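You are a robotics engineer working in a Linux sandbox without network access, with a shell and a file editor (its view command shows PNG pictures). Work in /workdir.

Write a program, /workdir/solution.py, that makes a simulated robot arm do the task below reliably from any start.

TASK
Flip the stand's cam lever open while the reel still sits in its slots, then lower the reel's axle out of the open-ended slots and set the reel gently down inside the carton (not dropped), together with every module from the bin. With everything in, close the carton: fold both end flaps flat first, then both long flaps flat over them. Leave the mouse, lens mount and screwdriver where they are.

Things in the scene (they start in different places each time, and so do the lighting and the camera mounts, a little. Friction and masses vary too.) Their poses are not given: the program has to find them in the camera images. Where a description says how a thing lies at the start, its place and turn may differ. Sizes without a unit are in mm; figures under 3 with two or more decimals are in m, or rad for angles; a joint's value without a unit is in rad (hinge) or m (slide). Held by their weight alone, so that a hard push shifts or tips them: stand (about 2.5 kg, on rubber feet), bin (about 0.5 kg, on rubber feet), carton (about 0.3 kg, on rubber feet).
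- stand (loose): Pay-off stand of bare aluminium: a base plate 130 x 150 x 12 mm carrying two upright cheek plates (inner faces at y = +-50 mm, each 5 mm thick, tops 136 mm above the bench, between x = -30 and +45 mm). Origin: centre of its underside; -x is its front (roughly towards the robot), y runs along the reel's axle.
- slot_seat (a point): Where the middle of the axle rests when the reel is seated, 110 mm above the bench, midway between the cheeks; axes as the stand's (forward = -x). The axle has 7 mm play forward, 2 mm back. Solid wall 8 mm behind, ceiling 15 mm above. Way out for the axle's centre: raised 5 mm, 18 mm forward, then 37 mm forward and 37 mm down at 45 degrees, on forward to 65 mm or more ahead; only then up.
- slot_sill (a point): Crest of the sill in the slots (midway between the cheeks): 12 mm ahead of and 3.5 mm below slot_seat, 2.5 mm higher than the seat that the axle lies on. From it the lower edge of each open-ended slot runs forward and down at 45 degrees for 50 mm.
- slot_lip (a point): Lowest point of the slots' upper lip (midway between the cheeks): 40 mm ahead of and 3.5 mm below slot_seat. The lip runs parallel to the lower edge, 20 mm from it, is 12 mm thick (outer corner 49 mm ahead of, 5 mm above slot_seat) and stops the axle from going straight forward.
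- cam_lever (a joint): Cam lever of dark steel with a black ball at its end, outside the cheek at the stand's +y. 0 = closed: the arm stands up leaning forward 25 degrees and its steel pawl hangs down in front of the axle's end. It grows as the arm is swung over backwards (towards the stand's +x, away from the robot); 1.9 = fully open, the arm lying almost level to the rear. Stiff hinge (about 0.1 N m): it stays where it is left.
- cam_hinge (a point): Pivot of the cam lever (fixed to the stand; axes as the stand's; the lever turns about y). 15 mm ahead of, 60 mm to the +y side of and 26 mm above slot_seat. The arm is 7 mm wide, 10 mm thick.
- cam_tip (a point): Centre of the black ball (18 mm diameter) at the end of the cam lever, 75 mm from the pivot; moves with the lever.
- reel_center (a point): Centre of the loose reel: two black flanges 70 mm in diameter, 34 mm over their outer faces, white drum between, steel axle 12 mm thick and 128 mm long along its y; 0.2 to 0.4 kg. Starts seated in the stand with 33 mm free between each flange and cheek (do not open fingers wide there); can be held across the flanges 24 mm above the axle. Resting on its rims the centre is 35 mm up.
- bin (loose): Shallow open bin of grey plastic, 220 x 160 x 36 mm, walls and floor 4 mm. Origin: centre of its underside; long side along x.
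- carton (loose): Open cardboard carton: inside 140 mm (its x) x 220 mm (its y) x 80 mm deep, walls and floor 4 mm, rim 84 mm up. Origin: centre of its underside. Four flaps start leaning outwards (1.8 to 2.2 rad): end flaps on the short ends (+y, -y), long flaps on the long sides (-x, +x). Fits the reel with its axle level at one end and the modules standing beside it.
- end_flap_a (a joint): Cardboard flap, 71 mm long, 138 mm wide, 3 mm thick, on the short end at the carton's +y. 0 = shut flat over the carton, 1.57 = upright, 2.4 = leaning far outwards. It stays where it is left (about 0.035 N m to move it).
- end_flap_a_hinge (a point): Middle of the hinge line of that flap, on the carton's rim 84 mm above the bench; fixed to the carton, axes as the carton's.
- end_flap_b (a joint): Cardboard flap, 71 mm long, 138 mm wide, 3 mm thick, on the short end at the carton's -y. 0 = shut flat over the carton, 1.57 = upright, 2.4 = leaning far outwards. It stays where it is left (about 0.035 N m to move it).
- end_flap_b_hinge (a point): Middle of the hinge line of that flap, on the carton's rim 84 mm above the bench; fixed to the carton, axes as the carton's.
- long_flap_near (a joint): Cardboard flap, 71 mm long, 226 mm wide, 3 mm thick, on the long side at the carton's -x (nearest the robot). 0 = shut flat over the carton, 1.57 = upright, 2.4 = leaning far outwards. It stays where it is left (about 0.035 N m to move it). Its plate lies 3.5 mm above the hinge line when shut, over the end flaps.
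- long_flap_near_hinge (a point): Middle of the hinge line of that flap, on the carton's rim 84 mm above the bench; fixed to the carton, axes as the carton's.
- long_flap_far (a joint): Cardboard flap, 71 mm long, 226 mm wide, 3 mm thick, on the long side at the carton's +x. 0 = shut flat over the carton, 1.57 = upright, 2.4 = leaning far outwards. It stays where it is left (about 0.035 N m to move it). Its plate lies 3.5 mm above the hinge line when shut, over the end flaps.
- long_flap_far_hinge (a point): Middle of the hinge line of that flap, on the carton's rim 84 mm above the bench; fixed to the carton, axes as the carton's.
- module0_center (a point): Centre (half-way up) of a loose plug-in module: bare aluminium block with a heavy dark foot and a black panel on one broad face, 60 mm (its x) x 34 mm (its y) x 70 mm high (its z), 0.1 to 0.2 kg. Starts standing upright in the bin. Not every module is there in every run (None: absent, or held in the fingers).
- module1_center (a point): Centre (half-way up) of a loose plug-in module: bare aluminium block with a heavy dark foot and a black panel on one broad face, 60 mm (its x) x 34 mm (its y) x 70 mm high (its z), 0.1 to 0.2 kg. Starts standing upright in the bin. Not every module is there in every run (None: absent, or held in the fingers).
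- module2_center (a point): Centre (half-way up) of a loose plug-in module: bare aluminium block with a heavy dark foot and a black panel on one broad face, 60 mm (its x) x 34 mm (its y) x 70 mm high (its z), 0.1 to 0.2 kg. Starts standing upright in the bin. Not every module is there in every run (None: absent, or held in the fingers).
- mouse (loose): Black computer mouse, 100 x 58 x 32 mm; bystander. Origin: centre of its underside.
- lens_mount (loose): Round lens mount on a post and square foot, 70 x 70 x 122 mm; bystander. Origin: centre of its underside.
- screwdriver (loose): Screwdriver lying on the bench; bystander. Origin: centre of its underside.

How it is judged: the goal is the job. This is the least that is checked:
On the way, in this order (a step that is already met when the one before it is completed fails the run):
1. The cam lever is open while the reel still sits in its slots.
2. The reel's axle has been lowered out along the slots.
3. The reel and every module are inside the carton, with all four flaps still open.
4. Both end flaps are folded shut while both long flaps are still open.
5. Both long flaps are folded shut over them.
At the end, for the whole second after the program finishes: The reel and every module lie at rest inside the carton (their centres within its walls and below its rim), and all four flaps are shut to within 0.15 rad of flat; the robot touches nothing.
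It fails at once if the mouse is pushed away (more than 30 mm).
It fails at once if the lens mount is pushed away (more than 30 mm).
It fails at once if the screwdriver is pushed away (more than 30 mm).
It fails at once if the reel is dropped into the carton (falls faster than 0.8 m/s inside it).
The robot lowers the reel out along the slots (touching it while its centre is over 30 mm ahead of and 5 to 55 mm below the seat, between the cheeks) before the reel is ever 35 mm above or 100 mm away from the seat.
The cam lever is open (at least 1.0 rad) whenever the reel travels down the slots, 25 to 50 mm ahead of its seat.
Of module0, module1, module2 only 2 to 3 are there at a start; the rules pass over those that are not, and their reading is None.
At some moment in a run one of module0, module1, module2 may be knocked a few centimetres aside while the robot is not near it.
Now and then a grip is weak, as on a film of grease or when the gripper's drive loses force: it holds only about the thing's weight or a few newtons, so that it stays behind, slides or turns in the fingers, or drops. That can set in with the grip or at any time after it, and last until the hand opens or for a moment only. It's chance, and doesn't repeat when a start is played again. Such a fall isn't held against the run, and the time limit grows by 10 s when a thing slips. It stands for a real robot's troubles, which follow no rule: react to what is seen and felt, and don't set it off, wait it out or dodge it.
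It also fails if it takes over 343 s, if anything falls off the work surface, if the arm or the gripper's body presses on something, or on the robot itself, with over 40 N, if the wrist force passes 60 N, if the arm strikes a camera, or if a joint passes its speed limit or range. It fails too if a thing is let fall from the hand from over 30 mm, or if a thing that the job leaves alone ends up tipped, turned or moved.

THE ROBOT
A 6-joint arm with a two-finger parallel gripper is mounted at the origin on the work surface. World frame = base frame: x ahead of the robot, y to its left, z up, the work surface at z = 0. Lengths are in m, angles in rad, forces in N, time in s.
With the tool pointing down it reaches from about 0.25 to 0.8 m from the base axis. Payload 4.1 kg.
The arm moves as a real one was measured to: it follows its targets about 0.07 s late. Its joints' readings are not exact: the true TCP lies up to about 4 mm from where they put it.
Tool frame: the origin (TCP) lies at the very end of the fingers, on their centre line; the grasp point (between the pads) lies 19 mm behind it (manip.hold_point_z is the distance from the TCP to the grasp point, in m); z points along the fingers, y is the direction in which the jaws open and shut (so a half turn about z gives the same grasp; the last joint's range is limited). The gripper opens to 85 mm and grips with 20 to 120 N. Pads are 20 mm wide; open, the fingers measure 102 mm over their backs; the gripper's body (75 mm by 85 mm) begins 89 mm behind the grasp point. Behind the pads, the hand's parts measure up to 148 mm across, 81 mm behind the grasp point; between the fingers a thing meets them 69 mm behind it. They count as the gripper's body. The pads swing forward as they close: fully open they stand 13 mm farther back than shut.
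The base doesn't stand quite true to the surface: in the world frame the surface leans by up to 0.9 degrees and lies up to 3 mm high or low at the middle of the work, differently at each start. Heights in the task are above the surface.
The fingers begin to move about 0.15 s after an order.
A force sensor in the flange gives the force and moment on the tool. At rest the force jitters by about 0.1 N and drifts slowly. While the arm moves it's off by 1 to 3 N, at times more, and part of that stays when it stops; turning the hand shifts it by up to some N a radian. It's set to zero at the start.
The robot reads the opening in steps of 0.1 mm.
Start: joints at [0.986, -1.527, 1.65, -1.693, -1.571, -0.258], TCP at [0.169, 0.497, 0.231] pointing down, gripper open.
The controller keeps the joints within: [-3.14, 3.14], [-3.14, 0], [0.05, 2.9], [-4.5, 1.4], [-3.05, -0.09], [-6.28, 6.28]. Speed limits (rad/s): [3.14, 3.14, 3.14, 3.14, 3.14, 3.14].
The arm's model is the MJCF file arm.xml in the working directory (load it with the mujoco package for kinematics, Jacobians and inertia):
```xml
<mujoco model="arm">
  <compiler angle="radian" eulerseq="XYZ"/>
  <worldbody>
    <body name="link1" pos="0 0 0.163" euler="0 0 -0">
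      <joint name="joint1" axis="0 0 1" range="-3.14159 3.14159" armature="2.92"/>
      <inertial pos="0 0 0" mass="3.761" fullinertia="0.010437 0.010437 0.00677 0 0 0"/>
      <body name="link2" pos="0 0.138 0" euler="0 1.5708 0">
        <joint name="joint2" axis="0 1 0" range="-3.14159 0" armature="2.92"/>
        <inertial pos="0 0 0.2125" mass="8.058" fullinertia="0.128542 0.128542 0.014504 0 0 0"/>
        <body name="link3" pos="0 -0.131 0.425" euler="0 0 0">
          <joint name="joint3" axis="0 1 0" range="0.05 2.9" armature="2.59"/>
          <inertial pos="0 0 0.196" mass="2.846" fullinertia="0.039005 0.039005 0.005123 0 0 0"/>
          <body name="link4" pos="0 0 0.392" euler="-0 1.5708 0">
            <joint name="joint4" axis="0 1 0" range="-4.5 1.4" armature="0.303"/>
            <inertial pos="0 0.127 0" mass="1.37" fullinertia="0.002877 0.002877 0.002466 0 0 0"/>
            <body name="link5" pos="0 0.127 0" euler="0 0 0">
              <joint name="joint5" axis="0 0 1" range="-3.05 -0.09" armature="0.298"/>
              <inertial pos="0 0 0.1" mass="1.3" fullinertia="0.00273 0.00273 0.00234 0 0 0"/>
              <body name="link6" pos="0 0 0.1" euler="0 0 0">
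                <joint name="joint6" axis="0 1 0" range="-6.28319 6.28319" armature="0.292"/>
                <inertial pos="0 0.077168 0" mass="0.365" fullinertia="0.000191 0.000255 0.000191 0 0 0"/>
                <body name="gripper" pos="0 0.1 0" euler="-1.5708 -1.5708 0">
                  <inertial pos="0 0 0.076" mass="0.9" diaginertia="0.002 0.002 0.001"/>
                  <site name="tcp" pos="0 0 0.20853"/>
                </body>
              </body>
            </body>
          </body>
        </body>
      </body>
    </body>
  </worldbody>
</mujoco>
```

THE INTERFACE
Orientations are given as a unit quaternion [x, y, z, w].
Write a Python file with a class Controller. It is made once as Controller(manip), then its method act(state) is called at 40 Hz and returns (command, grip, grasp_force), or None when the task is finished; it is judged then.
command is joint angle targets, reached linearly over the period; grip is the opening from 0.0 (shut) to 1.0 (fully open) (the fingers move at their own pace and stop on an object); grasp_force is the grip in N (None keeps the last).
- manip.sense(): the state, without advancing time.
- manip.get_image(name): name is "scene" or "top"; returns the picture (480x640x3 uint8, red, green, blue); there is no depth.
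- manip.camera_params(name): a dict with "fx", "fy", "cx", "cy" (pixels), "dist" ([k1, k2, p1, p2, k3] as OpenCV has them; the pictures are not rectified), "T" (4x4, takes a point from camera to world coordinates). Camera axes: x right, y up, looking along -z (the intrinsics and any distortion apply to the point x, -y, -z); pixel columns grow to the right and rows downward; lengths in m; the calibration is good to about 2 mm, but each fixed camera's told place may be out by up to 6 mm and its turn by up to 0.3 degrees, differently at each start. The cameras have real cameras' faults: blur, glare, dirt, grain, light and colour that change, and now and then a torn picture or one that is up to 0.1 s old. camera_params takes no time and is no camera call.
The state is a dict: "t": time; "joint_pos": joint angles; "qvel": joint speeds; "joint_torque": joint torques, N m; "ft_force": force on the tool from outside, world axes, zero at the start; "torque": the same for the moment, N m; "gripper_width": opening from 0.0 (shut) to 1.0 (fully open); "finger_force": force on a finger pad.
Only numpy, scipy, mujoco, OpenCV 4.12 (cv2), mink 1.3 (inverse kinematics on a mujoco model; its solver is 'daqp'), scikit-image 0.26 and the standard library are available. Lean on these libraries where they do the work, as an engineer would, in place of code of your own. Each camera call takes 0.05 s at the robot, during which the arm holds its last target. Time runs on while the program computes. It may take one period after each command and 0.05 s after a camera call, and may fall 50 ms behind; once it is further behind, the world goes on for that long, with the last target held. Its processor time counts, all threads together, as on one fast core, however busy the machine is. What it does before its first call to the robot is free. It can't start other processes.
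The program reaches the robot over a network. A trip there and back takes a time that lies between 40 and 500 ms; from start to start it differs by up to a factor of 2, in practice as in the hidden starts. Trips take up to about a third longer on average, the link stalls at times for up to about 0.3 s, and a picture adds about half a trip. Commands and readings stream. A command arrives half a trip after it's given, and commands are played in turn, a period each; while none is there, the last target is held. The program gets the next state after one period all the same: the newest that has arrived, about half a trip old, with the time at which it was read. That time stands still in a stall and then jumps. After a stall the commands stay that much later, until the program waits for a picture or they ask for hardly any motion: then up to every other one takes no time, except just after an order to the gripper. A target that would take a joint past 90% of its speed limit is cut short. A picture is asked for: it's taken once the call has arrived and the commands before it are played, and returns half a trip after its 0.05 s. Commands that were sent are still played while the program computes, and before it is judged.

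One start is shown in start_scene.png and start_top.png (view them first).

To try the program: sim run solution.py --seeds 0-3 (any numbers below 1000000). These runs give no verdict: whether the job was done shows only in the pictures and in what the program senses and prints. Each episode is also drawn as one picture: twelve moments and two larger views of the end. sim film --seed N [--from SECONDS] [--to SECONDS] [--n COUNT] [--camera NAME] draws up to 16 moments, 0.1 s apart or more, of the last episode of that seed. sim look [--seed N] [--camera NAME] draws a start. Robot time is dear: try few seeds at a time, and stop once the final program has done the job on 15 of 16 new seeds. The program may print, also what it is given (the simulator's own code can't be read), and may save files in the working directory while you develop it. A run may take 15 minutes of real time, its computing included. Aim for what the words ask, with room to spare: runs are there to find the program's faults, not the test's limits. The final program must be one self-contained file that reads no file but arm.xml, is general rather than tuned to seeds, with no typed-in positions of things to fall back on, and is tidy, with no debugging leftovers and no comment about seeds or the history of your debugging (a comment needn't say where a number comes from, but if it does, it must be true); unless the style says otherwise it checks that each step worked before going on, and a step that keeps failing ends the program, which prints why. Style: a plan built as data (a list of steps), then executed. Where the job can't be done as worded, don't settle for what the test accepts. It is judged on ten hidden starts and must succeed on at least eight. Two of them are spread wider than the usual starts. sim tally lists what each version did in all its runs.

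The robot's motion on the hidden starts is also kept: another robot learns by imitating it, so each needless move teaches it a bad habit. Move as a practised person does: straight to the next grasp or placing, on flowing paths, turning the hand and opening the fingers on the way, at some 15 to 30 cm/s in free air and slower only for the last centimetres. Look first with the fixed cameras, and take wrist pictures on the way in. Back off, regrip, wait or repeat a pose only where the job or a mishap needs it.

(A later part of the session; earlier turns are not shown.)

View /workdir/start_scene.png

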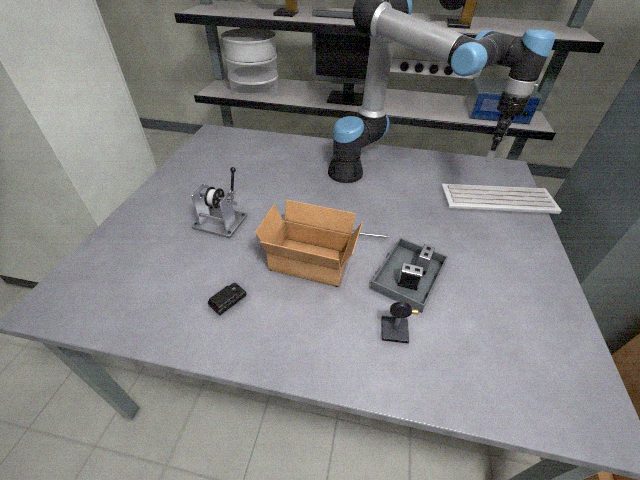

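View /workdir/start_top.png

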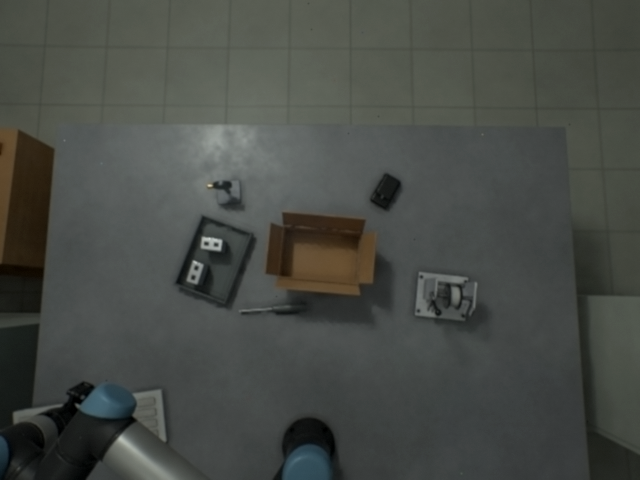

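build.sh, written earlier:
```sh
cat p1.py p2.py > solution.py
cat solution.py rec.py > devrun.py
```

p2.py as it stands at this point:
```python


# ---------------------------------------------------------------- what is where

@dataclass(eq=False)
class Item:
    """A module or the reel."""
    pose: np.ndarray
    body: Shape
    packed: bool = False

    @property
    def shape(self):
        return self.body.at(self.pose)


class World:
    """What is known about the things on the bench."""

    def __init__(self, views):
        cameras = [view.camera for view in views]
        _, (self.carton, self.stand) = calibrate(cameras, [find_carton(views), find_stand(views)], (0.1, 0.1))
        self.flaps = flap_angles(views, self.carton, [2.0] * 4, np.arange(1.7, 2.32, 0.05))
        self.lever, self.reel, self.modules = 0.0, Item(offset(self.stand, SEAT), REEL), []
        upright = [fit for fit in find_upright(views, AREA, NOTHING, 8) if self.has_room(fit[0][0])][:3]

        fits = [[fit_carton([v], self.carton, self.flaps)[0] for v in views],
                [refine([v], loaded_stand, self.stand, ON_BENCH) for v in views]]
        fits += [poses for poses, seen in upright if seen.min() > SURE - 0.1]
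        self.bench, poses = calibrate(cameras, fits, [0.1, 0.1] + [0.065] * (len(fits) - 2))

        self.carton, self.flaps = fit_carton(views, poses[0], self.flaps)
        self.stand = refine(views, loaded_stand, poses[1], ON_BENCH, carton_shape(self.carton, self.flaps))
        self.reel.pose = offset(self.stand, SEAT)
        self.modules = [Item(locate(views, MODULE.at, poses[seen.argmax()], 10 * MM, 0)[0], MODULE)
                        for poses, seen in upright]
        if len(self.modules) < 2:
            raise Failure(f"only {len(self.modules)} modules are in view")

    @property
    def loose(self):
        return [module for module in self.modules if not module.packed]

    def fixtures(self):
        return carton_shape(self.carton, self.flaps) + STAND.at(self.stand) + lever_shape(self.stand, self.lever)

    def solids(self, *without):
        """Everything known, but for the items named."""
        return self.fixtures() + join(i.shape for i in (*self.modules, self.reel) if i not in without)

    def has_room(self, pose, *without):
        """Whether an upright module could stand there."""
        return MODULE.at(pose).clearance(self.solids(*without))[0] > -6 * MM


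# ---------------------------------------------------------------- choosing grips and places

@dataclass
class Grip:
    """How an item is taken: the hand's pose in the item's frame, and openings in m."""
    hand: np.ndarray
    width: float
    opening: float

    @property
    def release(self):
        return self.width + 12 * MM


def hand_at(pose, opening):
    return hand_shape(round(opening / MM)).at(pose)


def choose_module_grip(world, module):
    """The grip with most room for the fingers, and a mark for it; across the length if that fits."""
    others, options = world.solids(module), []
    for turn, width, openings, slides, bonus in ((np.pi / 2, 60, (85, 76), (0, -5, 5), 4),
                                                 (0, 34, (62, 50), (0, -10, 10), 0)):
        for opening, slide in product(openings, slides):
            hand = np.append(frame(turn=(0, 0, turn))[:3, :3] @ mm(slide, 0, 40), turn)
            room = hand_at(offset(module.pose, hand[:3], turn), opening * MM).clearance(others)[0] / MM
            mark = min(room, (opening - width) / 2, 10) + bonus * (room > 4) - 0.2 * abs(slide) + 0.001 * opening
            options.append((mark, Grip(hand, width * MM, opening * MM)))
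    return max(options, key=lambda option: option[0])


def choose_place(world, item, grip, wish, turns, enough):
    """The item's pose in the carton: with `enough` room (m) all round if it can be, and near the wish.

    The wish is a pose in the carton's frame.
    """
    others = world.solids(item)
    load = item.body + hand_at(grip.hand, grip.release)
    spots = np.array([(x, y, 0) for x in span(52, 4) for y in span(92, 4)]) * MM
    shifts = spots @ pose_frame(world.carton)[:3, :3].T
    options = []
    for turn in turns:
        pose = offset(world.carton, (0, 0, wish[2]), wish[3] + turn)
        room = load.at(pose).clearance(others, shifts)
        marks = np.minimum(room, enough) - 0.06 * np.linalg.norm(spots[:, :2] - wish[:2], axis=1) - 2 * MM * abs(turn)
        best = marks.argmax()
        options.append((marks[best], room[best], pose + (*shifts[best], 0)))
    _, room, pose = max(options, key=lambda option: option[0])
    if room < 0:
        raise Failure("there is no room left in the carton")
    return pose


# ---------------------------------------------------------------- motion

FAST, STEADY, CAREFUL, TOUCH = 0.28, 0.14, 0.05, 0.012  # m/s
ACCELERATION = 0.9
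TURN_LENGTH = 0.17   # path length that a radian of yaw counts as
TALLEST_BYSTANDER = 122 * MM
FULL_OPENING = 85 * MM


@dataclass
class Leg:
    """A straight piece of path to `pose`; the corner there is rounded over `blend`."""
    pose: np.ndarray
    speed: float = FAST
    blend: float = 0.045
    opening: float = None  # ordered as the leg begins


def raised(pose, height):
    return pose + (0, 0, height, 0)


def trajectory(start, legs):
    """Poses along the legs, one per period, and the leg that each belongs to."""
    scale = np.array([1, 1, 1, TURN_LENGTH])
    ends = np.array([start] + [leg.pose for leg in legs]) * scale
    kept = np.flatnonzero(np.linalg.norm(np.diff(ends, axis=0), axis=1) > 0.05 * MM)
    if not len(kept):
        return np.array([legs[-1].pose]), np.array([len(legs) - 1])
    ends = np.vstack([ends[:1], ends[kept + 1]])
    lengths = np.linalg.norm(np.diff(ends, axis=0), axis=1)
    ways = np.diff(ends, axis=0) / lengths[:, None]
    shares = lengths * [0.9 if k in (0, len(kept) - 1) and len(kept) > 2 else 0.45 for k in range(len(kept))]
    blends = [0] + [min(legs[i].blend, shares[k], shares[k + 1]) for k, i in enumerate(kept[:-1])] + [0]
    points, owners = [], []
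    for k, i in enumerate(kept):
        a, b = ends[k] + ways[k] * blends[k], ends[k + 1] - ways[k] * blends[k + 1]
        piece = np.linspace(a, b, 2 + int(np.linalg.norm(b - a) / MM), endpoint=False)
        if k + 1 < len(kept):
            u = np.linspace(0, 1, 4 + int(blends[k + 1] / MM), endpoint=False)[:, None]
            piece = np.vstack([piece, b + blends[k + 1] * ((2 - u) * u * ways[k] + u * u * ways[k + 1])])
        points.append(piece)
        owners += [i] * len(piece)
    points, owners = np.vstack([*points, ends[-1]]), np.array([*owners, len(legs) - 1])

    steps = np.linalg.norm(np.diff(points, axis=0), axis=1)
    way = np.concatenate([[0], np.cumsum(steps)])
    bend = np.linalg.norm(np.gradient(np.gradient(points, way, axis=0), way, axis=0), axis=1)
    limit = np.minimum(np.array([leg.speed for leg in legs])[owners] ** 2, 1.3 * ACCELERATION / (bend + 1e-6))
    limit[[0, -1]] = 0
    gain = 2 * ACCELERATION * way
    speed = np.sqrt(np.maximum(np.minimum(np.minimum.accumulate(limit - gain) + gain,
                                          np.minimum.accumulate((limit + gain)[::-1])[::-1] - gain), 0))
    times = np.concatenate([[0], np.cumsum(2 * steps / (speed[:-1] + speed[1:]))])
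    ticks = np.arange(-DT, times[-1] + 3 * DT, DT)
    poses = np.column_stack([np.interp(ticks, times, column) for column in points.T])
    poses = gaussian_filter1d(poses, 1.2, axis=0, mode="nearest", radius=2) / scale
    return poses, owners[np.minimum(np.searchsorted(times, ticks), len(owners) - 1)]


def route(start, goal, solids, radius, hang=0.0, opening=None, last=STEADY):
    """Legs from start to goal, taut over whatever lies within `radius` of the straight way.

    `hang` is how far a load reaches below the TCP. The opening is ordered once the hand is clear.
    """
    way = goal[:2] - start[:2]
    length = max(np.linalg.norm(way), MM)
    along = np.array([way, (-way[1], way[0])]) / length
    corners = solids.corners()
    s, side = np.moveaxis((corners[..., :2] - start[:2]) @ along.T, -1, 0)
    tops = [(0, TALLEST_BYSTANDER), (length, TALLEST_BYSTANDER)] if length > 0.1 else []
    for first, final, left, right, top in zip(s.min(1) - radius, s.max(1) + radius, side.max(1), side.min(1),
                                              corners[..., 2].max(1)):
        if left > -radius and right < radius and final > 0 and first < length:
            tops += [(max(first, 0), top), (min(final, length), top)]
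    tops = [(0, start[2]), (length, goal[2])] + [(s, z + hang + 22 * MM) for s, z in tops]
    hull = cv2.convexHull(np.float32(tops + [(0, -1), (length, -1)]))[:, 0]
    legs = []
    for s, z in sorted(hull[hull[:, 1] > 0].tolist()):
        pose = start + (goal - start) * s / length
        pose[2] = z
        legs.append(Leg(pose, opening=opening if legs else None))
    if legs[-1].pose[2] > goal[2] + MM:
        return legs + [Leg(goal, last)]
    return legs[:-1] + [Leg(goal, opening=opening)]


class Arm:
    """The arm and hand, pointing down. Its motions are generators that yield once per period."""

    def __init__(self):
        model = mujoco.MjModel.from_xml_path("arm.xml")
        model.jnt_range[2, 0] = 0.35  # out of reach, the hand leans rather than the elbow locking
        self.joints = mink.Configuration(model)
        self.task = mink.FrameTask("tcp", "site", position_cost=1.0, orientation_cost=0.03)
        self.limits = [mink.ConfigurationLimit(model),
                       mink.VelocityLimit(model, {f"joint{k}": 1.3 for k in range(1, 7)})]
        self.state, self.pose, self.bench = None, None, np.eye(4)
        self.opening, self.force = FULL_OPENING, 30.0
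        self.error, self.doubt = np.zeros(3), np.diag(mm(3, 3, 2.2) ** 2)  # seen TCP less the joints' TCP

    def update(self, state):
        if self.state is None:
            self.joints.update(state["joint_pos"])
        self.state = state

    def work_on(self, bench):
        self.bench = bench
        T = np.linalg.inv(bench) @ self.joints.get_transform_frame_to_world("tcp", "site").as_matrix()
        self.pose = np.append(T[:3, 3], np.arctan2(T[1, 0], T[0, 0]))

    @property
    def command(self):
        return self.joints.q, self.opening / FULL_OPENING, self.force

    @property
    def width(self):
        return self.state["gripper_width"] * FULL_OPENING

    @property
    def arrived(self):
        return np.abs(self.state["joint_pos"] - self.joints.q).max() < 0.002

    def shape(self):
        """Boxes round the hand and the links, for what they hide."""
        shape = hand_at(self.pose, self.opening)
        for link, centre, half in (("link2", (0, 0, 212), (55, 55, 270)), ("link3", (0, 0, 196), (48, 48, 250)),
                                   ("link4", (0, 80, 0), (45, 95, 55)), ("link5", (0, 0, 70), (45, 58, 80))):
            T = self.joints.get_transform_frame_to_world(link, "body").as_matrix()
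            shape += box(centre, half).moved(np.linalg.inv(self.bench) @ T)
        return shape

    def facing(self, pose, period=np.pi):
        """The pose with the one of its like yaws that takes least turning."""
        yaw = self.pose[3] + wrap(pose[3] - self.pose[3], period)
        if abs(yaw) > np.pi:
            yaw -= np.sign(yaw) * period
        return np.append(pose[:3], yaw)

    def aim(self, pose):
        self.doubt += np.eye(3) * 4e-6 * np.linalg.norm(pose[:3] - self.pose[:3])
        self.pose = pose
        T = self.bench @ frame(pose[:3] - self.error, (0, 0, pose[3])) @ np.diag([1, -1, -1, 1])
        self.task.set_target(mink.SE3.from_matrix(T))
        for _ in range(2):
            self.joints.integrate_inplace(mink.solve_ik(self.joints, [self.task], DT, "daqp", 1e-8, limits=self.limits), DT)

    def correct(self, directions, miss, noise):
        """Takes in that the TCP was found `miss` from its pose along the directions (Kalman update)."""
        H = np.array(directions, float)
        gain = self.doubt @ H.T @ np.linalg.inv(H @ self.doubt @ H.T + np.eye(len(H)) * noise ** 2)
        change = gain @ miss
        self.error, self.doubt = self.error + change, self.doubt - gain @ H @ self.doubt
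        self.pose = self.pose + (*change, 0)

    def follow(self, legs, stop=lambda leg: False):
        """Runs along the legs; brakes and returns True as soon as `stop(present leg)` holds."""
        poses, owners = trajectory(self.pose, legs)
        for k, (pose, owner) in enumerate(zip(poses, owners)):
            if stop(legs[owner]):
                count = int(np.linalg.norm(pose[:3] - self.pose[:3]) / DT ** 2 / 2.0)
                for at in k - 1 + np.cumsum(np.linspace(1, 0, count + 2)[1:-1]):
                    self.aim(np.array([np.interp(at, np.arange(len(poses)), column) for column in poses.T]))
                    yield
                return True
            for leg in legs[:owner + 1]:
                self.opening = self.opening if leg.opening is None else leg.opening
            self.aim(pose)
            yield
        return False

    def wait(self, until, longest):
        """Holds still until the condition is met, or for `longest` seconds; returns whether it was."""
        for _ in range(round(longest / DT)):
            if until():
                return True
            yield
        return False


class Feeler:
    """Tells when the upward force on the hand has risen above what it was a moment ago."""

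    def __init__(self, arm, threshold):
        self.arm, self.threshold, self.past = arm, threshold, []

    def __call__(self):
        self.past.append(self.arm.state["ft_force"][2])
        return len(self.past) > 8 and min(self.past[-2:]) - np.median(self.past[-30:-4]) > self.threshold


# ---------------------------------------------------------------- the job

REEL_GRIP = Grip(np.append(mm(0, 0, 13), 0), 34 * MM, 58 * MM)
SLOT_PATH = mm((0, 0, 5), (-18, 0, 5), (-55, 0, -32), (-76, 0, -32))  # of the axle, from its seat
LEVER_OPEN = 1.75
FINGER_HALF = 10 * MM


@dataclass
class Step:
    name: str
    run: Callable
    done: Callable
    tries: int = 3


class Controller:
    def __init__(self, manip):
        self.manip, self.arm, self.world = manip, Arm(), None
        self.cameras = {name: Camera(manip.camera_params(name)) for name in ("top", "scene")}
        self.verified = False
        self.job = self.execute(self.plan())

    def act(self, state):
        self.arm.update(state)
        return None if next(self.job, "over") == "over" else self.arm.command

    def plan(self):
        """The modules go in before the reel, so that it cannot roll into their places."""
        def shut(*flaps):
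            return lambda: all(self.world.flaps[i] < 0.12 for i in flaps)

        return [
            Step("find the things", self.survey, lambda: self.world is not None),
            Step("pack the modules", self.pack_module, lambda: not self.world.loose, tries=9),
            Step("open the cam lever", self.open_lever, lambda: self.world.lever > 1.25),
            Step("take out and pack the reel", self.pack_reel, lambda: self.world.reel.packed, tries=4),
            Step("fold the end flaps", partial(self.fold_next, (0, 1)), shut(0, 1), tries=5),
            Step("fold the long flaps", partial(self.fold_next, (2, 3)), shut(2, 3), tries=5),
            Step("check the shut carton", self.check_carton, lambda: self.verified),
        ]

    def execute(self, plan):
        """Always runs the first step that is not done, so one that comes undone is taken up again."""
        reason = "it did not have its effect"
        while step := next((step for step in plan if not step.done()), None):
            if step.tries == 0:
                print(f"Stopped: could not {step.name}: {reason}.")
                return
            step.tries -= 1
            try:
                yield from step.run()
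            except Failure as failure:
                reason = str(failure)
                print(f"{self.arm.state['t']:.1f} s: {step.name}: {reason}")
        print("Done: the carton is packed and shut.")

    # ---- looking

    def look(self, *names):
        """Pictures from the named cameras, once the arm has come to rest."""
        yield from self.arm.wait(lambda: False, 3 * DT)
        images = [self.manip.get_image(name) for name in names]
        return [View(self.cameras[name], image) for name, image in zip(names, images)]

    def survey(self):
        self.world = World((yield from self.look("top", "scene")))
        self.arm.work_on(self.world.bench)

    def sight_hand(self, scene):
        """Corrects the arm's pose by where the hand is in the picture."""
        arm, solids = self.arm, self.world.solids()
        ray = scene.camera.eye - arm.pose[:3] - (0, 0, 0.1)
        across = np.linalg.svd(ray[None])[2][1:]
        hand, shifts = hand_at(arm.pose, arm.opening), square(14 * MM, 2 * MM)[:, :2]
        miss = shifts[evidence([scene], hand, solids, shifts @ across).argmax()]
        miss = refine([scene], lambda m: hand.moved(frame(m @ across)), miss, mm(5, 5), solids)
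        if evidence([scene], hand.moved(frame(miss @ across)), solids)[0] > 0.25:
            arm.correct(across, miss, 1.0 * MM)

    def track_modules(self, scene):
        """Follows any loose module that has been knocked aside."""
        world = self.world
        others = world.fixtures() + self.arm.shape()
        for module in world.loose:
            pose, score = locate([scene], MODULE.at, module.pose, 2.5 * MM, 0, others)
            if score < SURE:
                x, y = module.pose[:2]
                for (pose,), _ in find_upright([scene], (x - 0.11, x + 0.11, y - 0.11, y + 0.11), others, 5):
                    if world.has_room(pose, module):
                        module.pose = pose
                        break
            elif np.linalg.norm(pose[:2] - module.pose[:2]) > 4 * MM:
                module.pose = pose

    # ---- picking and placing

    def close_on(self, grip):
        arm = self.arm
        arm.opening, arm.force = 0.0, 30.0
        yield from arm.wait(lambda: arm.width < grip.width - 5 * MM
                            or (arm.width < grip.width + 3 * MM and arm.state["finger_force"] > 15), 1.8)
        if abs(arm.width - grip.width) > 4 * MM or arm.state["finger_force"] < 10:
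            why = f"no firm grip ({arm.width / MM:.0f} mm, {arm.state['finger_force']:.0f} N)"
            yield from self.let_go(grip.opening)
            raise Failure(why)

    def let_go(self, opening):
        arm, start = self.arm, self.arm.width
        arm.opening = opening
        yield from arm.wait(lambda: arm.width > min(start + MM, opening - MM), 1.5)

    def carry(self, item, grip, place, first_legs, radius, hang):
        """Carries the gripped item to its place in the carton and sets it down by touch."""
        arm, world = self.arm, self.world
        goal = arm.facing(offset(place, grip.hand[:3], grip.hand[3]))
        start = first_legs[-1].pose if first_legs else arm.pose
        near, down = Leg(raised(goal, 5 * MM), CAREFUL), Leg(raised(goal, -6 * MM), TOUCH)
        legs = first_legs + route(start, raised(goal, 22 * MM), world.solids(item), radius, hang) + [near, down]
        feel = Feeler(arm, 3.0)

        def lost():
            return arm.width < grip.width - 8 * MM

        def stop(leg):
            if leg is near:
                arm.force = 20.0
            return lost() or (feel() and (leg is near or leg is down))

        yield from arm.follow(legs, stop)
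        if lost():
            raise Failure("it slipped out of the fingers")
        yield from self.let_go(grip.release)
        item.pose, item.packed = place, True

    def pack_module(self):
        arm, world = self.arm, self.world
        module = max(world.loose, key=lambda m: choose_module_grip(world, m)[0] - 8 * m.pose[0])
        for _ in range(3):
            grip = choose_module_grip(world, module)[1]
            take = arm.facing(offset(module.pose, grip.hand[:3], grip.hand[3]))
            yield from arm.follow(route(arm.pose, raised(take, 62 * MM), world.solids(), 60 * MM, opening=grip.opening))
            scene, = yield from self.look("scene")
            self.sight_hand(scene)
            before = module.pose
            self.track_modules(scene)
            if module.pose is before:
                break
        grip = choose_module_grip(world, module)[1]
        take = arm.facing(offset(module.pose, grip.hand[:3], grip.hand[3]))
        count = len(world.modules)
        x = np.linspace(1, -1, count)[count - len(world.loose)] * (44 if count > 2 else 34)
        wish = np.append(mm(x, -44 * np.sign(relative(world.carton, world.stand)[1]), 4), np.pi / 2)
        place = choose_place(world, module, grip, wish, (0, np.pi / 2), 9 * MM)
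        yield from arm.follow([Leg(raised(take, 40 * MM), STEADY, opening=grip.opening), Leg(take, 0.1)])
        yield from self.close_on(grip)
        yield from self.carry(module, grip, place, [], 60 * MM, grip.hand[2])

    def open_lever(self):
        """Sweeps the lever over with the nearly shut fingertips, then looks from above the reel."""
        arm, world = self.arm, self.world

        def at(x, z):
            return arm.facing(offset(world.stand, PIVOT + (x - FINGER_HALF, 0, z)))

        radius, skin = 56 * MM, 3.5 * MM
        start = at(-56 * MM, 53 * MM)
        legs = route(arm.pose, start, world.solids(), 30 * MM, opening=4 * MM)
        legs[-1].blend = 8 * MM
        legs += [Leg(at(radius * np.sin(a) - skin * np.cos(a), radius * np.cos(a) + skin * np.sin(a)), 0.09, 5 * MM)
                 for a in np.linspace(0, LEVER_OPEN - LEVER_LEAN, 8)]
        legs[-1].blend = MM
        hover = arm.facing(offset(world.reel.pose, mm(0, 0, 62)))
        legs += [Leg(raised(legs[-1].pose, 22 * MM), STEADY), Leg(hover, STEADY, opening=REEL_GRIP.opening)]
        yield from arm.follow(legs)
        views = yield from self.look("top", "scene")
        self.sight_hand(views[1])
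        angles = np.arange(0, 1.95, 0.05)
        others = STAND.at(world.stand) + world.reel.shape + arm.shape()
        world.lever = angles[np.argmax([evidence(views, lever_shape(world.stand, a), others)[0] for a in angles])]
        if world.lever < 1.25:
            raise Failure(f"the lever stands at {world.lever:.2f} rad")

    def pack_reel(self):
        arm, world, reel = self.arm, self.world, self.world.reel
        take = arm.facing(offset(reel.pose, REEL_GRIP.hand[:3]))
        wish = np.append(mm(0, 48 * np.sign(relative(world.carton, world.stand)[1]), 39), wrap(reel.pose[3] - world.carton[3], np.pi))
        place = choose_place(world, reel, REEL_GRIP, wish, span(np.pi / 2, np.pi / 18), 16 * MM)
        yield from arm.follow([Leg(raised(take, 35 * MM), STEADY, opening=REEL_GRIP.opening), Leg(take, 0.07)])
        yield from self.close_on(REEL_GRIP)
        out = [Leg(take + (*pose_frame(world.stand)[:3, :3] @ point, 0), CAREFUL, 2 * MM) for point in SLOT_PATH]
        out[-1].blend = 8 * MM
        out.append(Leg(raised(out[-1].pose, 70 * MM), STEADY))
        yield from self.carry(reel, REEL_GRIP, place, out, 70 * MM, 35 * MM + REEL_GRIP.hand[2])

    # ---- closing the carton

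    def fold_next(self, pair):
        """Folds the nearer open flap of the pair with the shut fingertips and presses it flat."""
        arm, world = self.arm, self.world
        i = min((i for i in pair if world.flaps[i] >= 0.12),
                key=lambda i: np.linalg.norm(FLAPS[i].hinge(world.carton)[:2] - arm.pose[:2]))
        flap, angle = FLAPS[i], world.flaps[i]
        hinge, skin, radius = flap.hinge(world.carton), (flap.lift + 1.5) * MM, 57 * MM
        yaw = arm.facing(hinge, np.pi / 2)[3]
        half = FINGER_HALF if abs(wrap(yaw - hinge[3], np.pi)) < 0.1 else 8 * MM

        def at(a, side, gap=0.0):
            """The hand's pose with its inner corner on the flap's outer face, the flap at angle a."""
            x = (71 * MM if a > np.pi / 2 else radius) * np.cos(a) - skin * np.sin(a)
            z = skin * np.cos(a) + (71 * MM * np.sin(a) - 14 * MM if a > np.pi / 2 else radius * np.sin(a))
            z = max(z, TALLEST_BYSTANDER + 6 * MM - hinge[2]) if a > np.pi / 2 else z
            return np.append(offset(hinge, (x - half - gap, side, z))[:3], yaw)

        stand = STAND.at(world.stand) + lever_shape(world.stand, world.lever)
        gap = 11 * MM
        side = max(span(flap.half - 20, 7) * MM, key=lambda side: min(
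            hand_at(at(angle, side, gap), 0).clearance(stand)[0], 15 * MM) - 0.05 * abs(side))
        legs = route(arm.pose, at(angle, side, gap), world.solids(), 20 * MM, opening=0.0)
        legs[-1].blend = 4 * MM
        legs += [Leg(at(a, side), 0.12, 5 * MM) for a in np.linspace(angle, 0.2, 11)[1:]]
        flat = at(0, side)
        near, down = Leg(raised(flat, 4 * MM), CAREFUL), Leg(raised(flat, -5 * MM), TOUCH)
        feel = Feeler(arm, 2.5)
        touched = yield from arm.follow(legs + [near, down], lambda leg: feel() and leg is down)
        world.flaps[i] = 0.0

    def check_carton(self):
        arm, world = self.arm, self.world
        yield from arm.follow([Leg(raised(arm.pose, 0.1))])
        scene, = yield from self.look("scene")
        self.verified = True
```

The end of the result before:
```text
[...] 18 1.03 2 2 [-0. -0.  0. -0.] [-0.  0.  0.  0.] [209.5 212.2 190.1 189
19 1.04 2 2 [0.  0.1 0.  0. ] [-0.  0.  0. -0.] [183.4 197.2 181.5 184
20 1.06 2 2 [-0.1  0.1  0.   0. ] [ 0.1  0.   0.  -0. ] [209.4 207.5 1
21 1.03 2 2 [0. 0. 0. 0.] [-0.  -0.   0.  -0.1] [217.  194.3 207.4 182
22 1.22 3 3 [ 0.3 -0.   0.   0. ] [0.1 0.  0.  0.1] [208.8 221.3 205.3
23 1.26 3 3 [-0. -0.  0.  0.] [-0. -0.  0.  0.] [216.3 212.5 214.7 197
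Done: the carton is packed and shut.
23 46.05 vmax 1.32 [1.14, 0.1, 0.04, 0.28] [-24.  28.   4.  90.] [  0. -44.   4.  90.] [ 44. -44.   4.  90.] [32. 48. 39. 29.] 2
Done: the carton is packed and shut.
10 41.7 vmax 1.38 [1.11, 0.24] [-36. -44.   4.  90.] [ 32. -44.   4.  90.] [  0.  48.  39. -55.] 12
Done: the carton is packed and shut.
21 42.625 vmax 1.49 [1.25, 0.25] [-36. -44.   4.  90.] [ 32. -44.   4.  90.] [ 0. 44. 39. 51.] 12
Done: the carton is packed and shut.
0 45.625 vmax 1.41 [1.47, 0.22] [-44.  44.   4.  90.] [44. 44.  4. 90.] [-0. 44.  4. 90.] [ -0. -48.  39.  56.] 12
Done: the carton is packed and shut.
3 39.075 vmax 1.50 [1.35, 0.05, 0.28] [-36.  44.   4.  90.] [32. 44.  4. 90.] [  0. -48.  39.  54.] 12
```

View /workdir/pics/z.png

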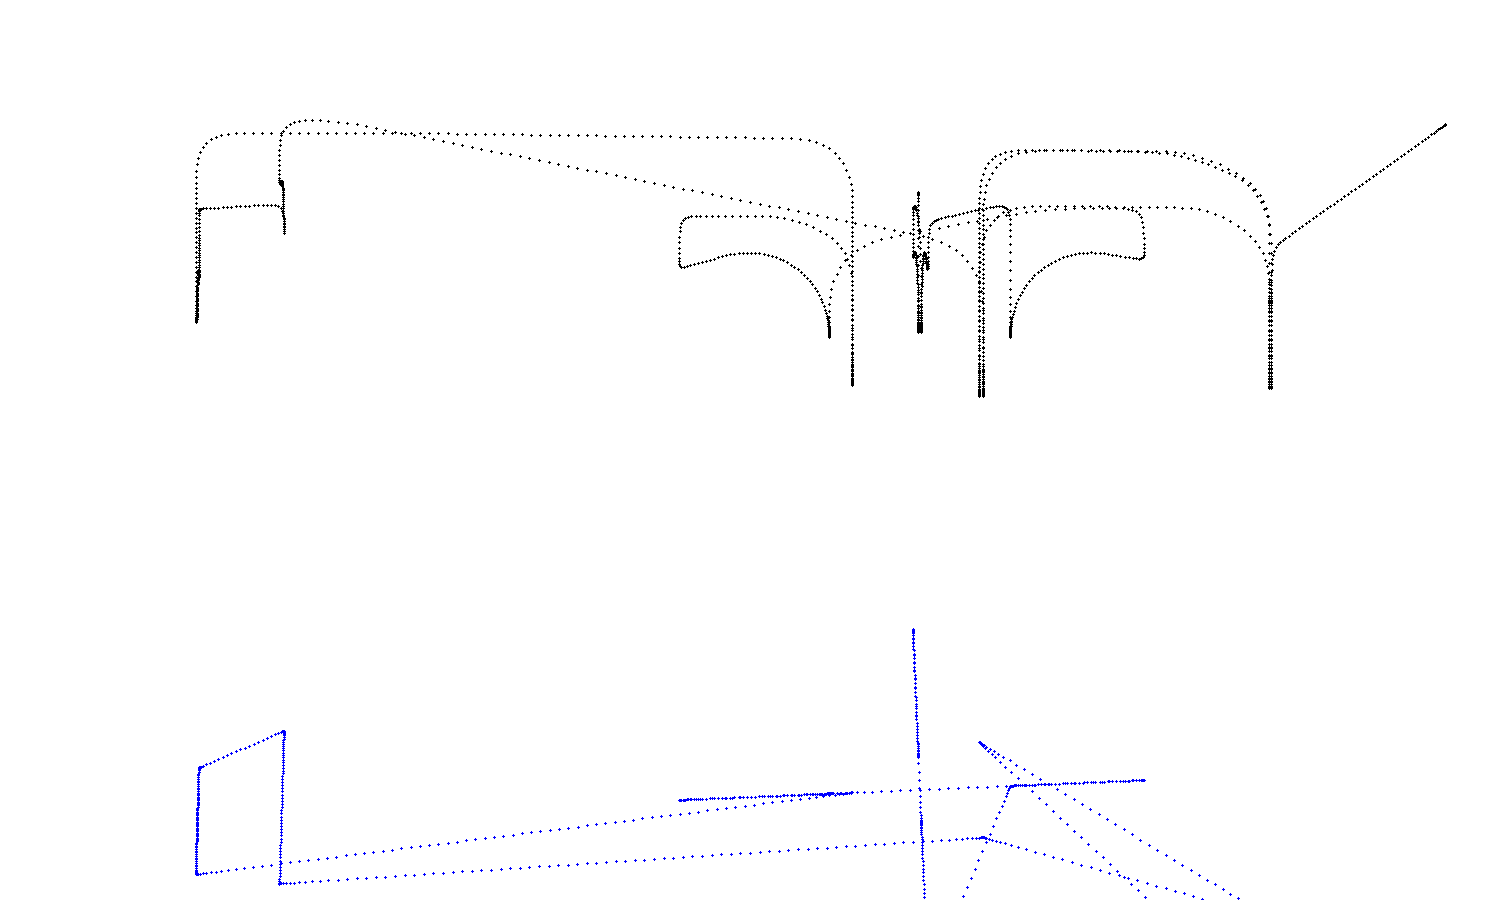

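```bash
cd /workdir; python - <<'E'
s=open('p2.py').read()
s=s.replace('''def choose_module_grip(world, module):
    """The grip with most room for the fingers, and a mark for it; across the length if that fits."""
    others, options = world.solids(module), []
''','''def choose_module_grip(module, others):
    """A mark and the grip with most room for the fingers; across the length if that fits."""
    options = []
''')
s=s.replace('''def choose_place(world, item, grip, wish, turns, enough):
    """The item's pose in the carton: with `enough` room (m) all round if it can be, and near the wish.

    The wish is a pose in the carton's frame.
    """''','''def choose_module(world):
    """The loose module to take next.

    Those nearer the robot go first, so that the hand does not hide the rest. One that can only be
    taken across its thickness goes before them, as it needs room on both sides in the carton.
    """
    def mark(module):
        awkward = choose_module_grip(module, world.fixtures())[1].width < 50 * MM
        return choose_module_grip(module, world.solids(module))[0] + 8 * awkward - 8 * module.pose[0]

    return max(world.loose, key=mark)


def choose_place(world, item, grip, wishes, yaw, turns, enough):
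    """The item's pose in the carton: with `enough` room all round if it can be, and near a wish.

    The wished points and yaw are in the carton's frame.
    """''')
s=s.replace("    options = []\n    for turn in turns:","    detour = np.linalg.norm((spots[:, None] - wishes)[..., :2], axis=2).min(1)\n    options = []\n    for turn in turns:")
s=s.replace("(0, 0, wish[2]), wish[3] + turn)","(0, 0, wishes[0][2]), yaw + turn)").replace("0.06 * np.linalg.norm(spots[:, :2] - wish[:2], axis=1)","0.1 * detour")
s=s.replace("module = max(world.loose, key=lambda m: choose_module_grip(world, m)[0] - 8 * m.pose[0])","module = choose_module(world)")
s=s.replace("choose_module_grip(world, module)[1]","choose_module_grip(module, world.solids(module))[1]")
a=s.index("        count = len(world.modules)");b=s.index("        yield from arm.follow([Leg(raised(take, 40")
s=s[:a]+'''        row = (-44, 0, 44) if len(world.modules) > 2 or grip.width < 50 * MM else (-32, 32)
        wishes = mm(*[(x, -44 * world.reel_end, 4) for x in row])
        place = choose_place(world, module, grip, wishes, np.pi / 2, (0, np.pi / 2), 9 * MM)
'''+s[b:]
a=s.index("        wish = np.append(mm(0, 48");b=s.index("        yield from arm.follow([Leg(raised(take, 35")
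s=s[:a]+'''        place = choose_place(world, reel, REEL_GRIP, mm((0, 48 * world.reel_end, 39)), reel.pose[3] - world.carton[3],
                             span(np.pi / 2, np.pi / 12), 16 * MM)
'''+s[b:]
s=s.replace("    def fixtures(self):",'''    @property
    def reel_end(self):
        """The end of the carton (+1 or -1 along its y) that is nearer the stand."""
        return np.sign(relative(self.carton, self.stand)[1])

    def fixtures(self):''')
open('p2.py','w').write(s)
E
sh build.sh; export OMP_NUM_THREADS=1 OPENBLAS_NUM_THREADS=1; python fake.py 23 10; sim run devrun.py --seeds 3
```

```text
25.1 s: take out and pack the reel: there is no room left in the carton
25.1 s: take out and pack the reel: there is no room left in the carton
25.1 s: take out and pack the reel: there is no room left in the carton
25.1 s: take out and pack the reel: there is no room left in the carton
Stopped: could not take out and pack the reel: there is no room left in the carton.
23 25.1 vmax 0.92 [1.85, 0.88, 0.14, 0.05, 0.69] [ 0. 28.  4. 90.] [  0. -44.   4.  90.] [-44. -44.   4.  90.] [-31. 240. 110. -11.] -14
Done: the carton is packed and shut.
10 41.825 vmax 1.50 [1.23, 0.2] [ 32. -44.   4.  90.] [-32. -44.   4.  90.] [  0.  48.  39. -45.] 12
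seed 3: stopped at 8.69 s: the force at the wrist passed 60 N (8.69 s, 1.2 s of it while the program computed)
  peaks (forces smoothed over 0.04 s; joint_speed as a share of its limit): {'wrist_N': 60.28, 'joint_speed': 0.28}
  printed:
    runs/9142061549
      3.7 miss [-3.7  2. ] err [-2.  -3.1  1. ]
seed 3 drawn, picture: /workdir/pics/film_28_3.png
1 run
```

```bash
cd /workdir; cat > lg.py <<'E'
import pickle,sys,numpy as np,mujoco,glob,os
def read(f):
    if f=='last': f=max(glob.glob('runs/*.pkl'),key=os.path.getmtime)
    elif '/' not in f: f='runs/'+f+'.pkl'
    o=[];h=open(f,'rb')
    while 1:
        try:o.append(pickle.load(h))
        except Exception: return o
m=mujoco.MjModel.from_xml_path('arm.xml');D=mujoco.MjData(m)
def tcp(q,bench,err):
    D.qpos[:]=q;mujoco.mj_kinematics(m,D);return (np.linalg.inv(bench)@[*D.site_xpos[0],1])[:3]+err
if __name__=='__main__':
    np.set_printoptions(precision=1,suppress=True,linewidth=200)
    a,b,n=float(sys.argv[2]),float(sys.argv[3]),int(sys.argv[4])
    for i,r in enumerate(x for x in read(sys.argv[1]) if x[0]=='st'):
        _,st,pose,op,F,q,err,bench,name=r
        if a<=st['t']<=b and i%n==0 and pose is not None: print('%.2f'%st['t'],pose[:3]*1e3,tcp(st['joint_pos'],bench,err)*1e3,'o%.0f w%.1f ff%.1f'%(op*1e3,st['gripper_width']*85,st['finger_force']),st['ft_force'],name)
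E
python lg.py last 4 7.6 5; python lg.py last 7.6 9 1
```

View /workdir/pics/film_28_3.png

```text
4.10 [344.4 370.2 104.1] [344.2 369.8 107. ] o85 w85.0 ff0.0 [-0.3 -1.4 -0.1] pack_module/follow
4.22 [345.6 371.9  90.1] [344.2 369.8 106.9] o85 w85.0 ff0.0 [ 0.1 -1.4  0.2] pack_module/follow
4.35 [346.2 372.8  73.7] [344.7 370.5 102.8] o85 w85.0 ff0.0 [-0.6 -2.6  0.5] pack_module/follow
4.47 [346.2 372.9  61. ] [345.8 372.1  89.5] o85 w85.0 ff0.0 [ 0.3 -1.5  0.5] pack_module/follow
4.60 [346.2 372.9  48.8] [346.1 372.8  72.3] o85 w85.0 ff0.0 [ 0.3 -1.7 -0.6] pack_module/follow
4.72 [346.2 372.9  44.1] [346.2 372.9  61.3] o85 w85.0 ff0.0 [-0.  -1.3 -0.2] pack_module/follow
4.84 [346.2 372.9  44. ] [346.1 372.8  49.3] o0 w85.0 ff0.0 [-0.1 -1.2 -1.5] pack_module/close_on/wait
4.97 [346.2 372.9  44. ] [346.1 372.8  44. ] o0 w85.0 ff0.0 [-0.2 -1.8 -0.7] pack_module/close_on/wait
5.10 [346.2 372.9  44. ] [346.2 372.8  43.9] o0 w85.0 ff0.0 [ 0.1 -2.1 -0.3] pack_module/close_on/wait
5.22 [346.2 372.9  44. ] [346.2 372.9  44. ] o0 w70.4 ff0.0 [-0.3 -1.8 -0.9] pack_module/close_on/wait
5.35 [346.2 372.9  44.2] [346.6 373.1  44.5] o0 w58.2 ff32.4 [ 0.1 -2.6  6.8] pack_module/carry/follow
5.47 [346.2 372.9  51.4] [346.6 373.1  44.5] o0 w58.2 ff32.4 [-0.4 -2.7  6.9] pack_module/carry/follow
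5.59 [346.2 372.9  72.5] [346.4 373.   44.7] o0 w58.2 ff32.3 [ 0.3 -1.8 -2. ] pack_module/carry/follow
5.72 [346.2 372.9 105.4] [345.9 372.6  51.1] o0 w58.1 ff32.4 [-0.1 -1.2 -2.3] pack_module/carry/follow
5.84 [346.3 372.8 140.4] [345.9 372.6  71.8] o0 w58.1 ff32.4 [-0.9 -2.6 -3.3] pack_module/carry/follow
5.97 [349.9 367.1 171.9] [346.2 372.8 106.7] o0 w58.1 ff32.4 [ 0.7 -0.9 -2.1] pack_module/carry/follow
6.08 [361.4 348.9 192.4] [346.4 372.7 137.2] o0 w58.1 ff32.4 [-0.4 -1.9 -2.9] pack_module/carry/follow
6.22 [378.8 321.5 203.9] [350.1 367.2 171.1] o0 w58.1 ff32.4 [-2.2 -0.8 -0.7] pack_module/carry/follow
6.35 [396.9 292.9 210.8] [362.4 347.7 192.9] o0 w58.1 ff32.4 [-0.9  0.7 -1.9] pack_module/carry/follow
6.47 [415.4 263.8 213.1] [379.6 320.4 204.3] o0 w58.1 ff32.4 [-0.4 -2.3 -1.3] pack_module/carry/follow
6.59 [433.9 234.6 213.5] [396.6 293.6 210.6] o0 w58.1 ff32.4 [ 0.5 -1.3 -0.1] pack_module/carry/follow
6.70 [452.4 205.4 213.8] [412.6 268.4 212.9] o0 w58.1 ff32.4 [-0.2 -0.5 -1.7] pack_module/carry/follow
6.83 [468.  180.9 212.5] [432.3 237.2 213.4] o0 w58.1 ff32.4 [-0.7 -1.2 -2.2] pack_module/carry/follow
6.97 [475.7 168.8 200.6] [453.2 204.3 213.6] o0 w58.1 ff32.4 [ 0.8 -1.3 -1.8] pack_module/carry/follow
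7.10 [477.  166.7 181.6] [468.4 180.4 211.9] o0 w58.1 ff32.4 [ 1.5 -2.2 -0.9] pack_module/carry/follow
7.22 [477.  166.7 164.1] [476.  168.7 199.6] o0 w58.1 ff32.4 [ 1.7 -2.2 -1.1] pack_module/carry/follow
7.32 [477.  166.7 146.6] [477.  166.6 185.5] o0 w58.1 ff32.4 [-0.2 -2.  -2. ] pack_module/carry/follow
7.47 [477.  166.7 129.1] [476.9 166.7 164.6] o0 w58.1 ff32.4 [ 0.9 -1.1 -3.4] pack_module/carry/follow
7.59 [477.  166.7 111.6] [477.2 166.7 153.8] o0 w58.1 ff32.4 [ 0.2 -1.8 -0.7] pack_module/carry/follow
7.62 [477.  166.7 108.1] [477.1 166.7 149.3] o0 w58.1 ff32.4 [ 0.7 -1.4 -1.7] pack_module/carry/follow
7.64 [477.  166.7 104.6] [477.1 166.7 147. ] o0 w58.1 ff32.4 [-0.1 -1.8 -1.5] pack_module/carry/follow
7.67 [477.  166.7 101.1] [477.  166.7 142.3] o0 w58.1 ff32.4 [ 0.  -2.1 -1.1] pack_module/carry/follow
7.69 [477.  166.7  97.6] [477.  166.7 139.9] o0 w58.1 ff32.4 [-0.3 -2.  -2. ] pack_module/carry/follow
7.72 [477.  166.7  94.1] [477.  166.7 135.3] o0 w58.1 ff32.4 [ 0.  -2.6 -1.5] pack_module/carry/follow
7.74 [477.  166.7  90.6] [477.  166.7 132.9] o0 w58.1 ff32.4 [ 0.  -2.2 -1.6] pack_module/carry/follow
7.78 [477.  166.7  87.1] [477.  166.7 128.2] o0 w58.1 ff32.4 [-0.2 -2.9 -2. ] pack_module/carry/follow
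7.79 [477.  166.7  83.6] [477.  166.7 125.9] o0 w58.1 ff32.4 [-0.3 -2.4 -1.4] pack_module/carry/follow
7.82 [477.  166.7  80.1] [476.9 166.7 122.4] o0 w58.1 ff32.4 [ 0.  -2.5 -0.9] pack_module/carry/follow
7.84 [477.  166.7  76.6] [476.9 166.7 118.9] o0 w58.1 ff32.4 [-0.4 -2.6 -1.4] pack_module/carry/follow
7.88 [477.  166.7  73.1] [476.9 166.7 114.2] o0 w58.1 ff32.4 [ 0.2 -2.4 -0.6] pack_module/carry/follow
7.89 [477.  166.7  69.7] [476.9 166.7 111.9] o0 w58.1 ff32.4 [-0.2 -2.  -0.7] pack_module/carry/follow
7.92 [477.  166.7  66.5] [477.  166.7 108.4] o0 w58.1 ff32.4 [-0.3 -1.8 -1. ] pack_module/carry/follow
7.95 [477.  166.7  63.6] [477.  166.7 103.7] o0 w58.1 ff32.4 [-0.3 -1.4 -0.9] pack_module/carry/follow
7.97 [477.  166.7  61.2] [476.9 166.7 100.2] o0 w58.1 ff32.4 [-0.2 -1.1 -1.9] pack_module/carry/follow
7.99 [477.  166.7  59.3] [476.9 166.7  97.9] o0 w58.1 ff32.4 [-0.6 -1.6 -1.4] pack_module/carry/follow
8.02 [477.  166.7  57.8] [477.  166.7  94.4] o0 w58.1 ff32.4 [-0.3 -2.  -0.7] pack_module/carry/follow
8.03 [477.  166.7  56.5] [476.9 166.7  92.1] o0 w58.1 ff32.4 [ 0.1 -2.3 -1.3] pack_module/carry/follow
8.07 [477.  166.7  55.2] [476.9 166.7  86.2] o0 w58.1 ff32.4 [ 0.7 -2.  -1.3] pack_module/carry/follow
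8.10 [477.  166.7  54. ] [476.9 166.7  82.7] o0 w58.1 ff32.4 [ 0.5 -1.8 -1.6] pack_module/carry/follow
8.12 [477.  166.7  52.7] [476.9 166.7  80.4] o0 w58.1 ff32.4 [ 0.5 -2.6 -1. ] pack_module/carry/follow
8.15 [477.  166.7  51.5] [476.9 166.7  75.7] o0 w58.1 ff32.4 [ 0.4 -1.8 -1.5] pack_module/carry/follow
8.17 [477.  166.7  50.2] [476.9 166.7  73.4] o0 w58.1 ff32.4 [ 0.2 -2.  -2.1] pack_module/carry/follow
8.20 [477.  166.7  49. ] [476.9 166.7  69. ] o0 w58.1 ff32.4 [-0.4 -2.1 -2.3] pack_module/carry/follow
8.22 [477.  166.7  47.7] [476.8 166.7  65.9] o0 w58.1 ff32.4 [-0.1 -1.5 -2.4] pack_module/carry/follow
8.25 [477.  166.7  46.5] [476.8 166.7  63.1] o0 w58.1 ff32.4 [-0.1 -1.1 -2.7] pack_module/carry/follow
8.28 [477.  166.7  45.2] [476.7 166.7  60.8] o0 w58.1 ff32.4 [-0.6 -1.  -2.2] pack_module/carry/follow
8.28 [477.  166.7  44. ] [476.7 166.7  60.2] o0 w58.1 ff32.4 [ 0.1 -1.1 -1.9] pack_module/carry/follow
8.31 [477.  166.7  42.9] [476.7 166.7  58.4] o0 w58.1 ff32.4 [-0.2 -1.7 -1.8] pack_module/carry/follow
8.35 [477.  166.7  42.1] [476.7 166.7  56. ] o0 w58.1 ff32.4 [ 0.7 -1.8 -1.6] pack_module/carry/follow
8.37 [477.  166.7  41.5] [476.8 166.7  55.1] o0 w58.1 ff32.4 [-0.  -2.1 -1.2] pack_module/carry/follow
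8.38 [477.  166.7  41. ] [476.8 166.7  54.3] o0 w58.1 ff32.4 [-0.1 -2.1 -0.9] pack_module/carry/follow
8.43 [477.  166.7  40.7] [476.9 166.7  52.3] o0 w58.1 ff32.4 [ 0.4 -2.4 -1.3] pack_module/carry/follow
8.45 [477.  166.7  40.4] [476.9 166.7  51.1] o0 w58.1 ff32.4 [ 0.1 -1.7 -1.6] pack_module/carry/follow
8.46 [477.  166.7  40.1] [476.9 166.7  50.7] o0 w58.1 ff32.4 [-0.1 -1.7 -1.3] pack_module/carry/follow
8.50 [477.  166.7  39.8] [476.9 166.7  48.6] o0 w58.1 ff32.4 [ 0.  -1.8 -1.6] pack_module/carry/follow
8.52 [477.  166.7  39.5] [476.9 166.7  47.8] o0 w58.1 ff32.4 [ 0.8 -1.6 -1.5] pack_module/carry/follow
8.55 [477.  166.7  39.2] [476.9 166.7  46.1] o0 w58.1 ff32.4 [ 0.4 -2.  -1.9] pack_module/carry/follow
8.57 [477.  166.7  38.9] [476.9 166.7  45.3] o0 w58.2 ff35.5 [-4.9  1.5 24. ] pack_module/carry/follow
8.58 [477.  166.7  38.9] [477.3 166.7  44.9] o72 w58.2 ff36.4 [-10.   -1.8  40.2] pack_module/carry/let_go/wait
```

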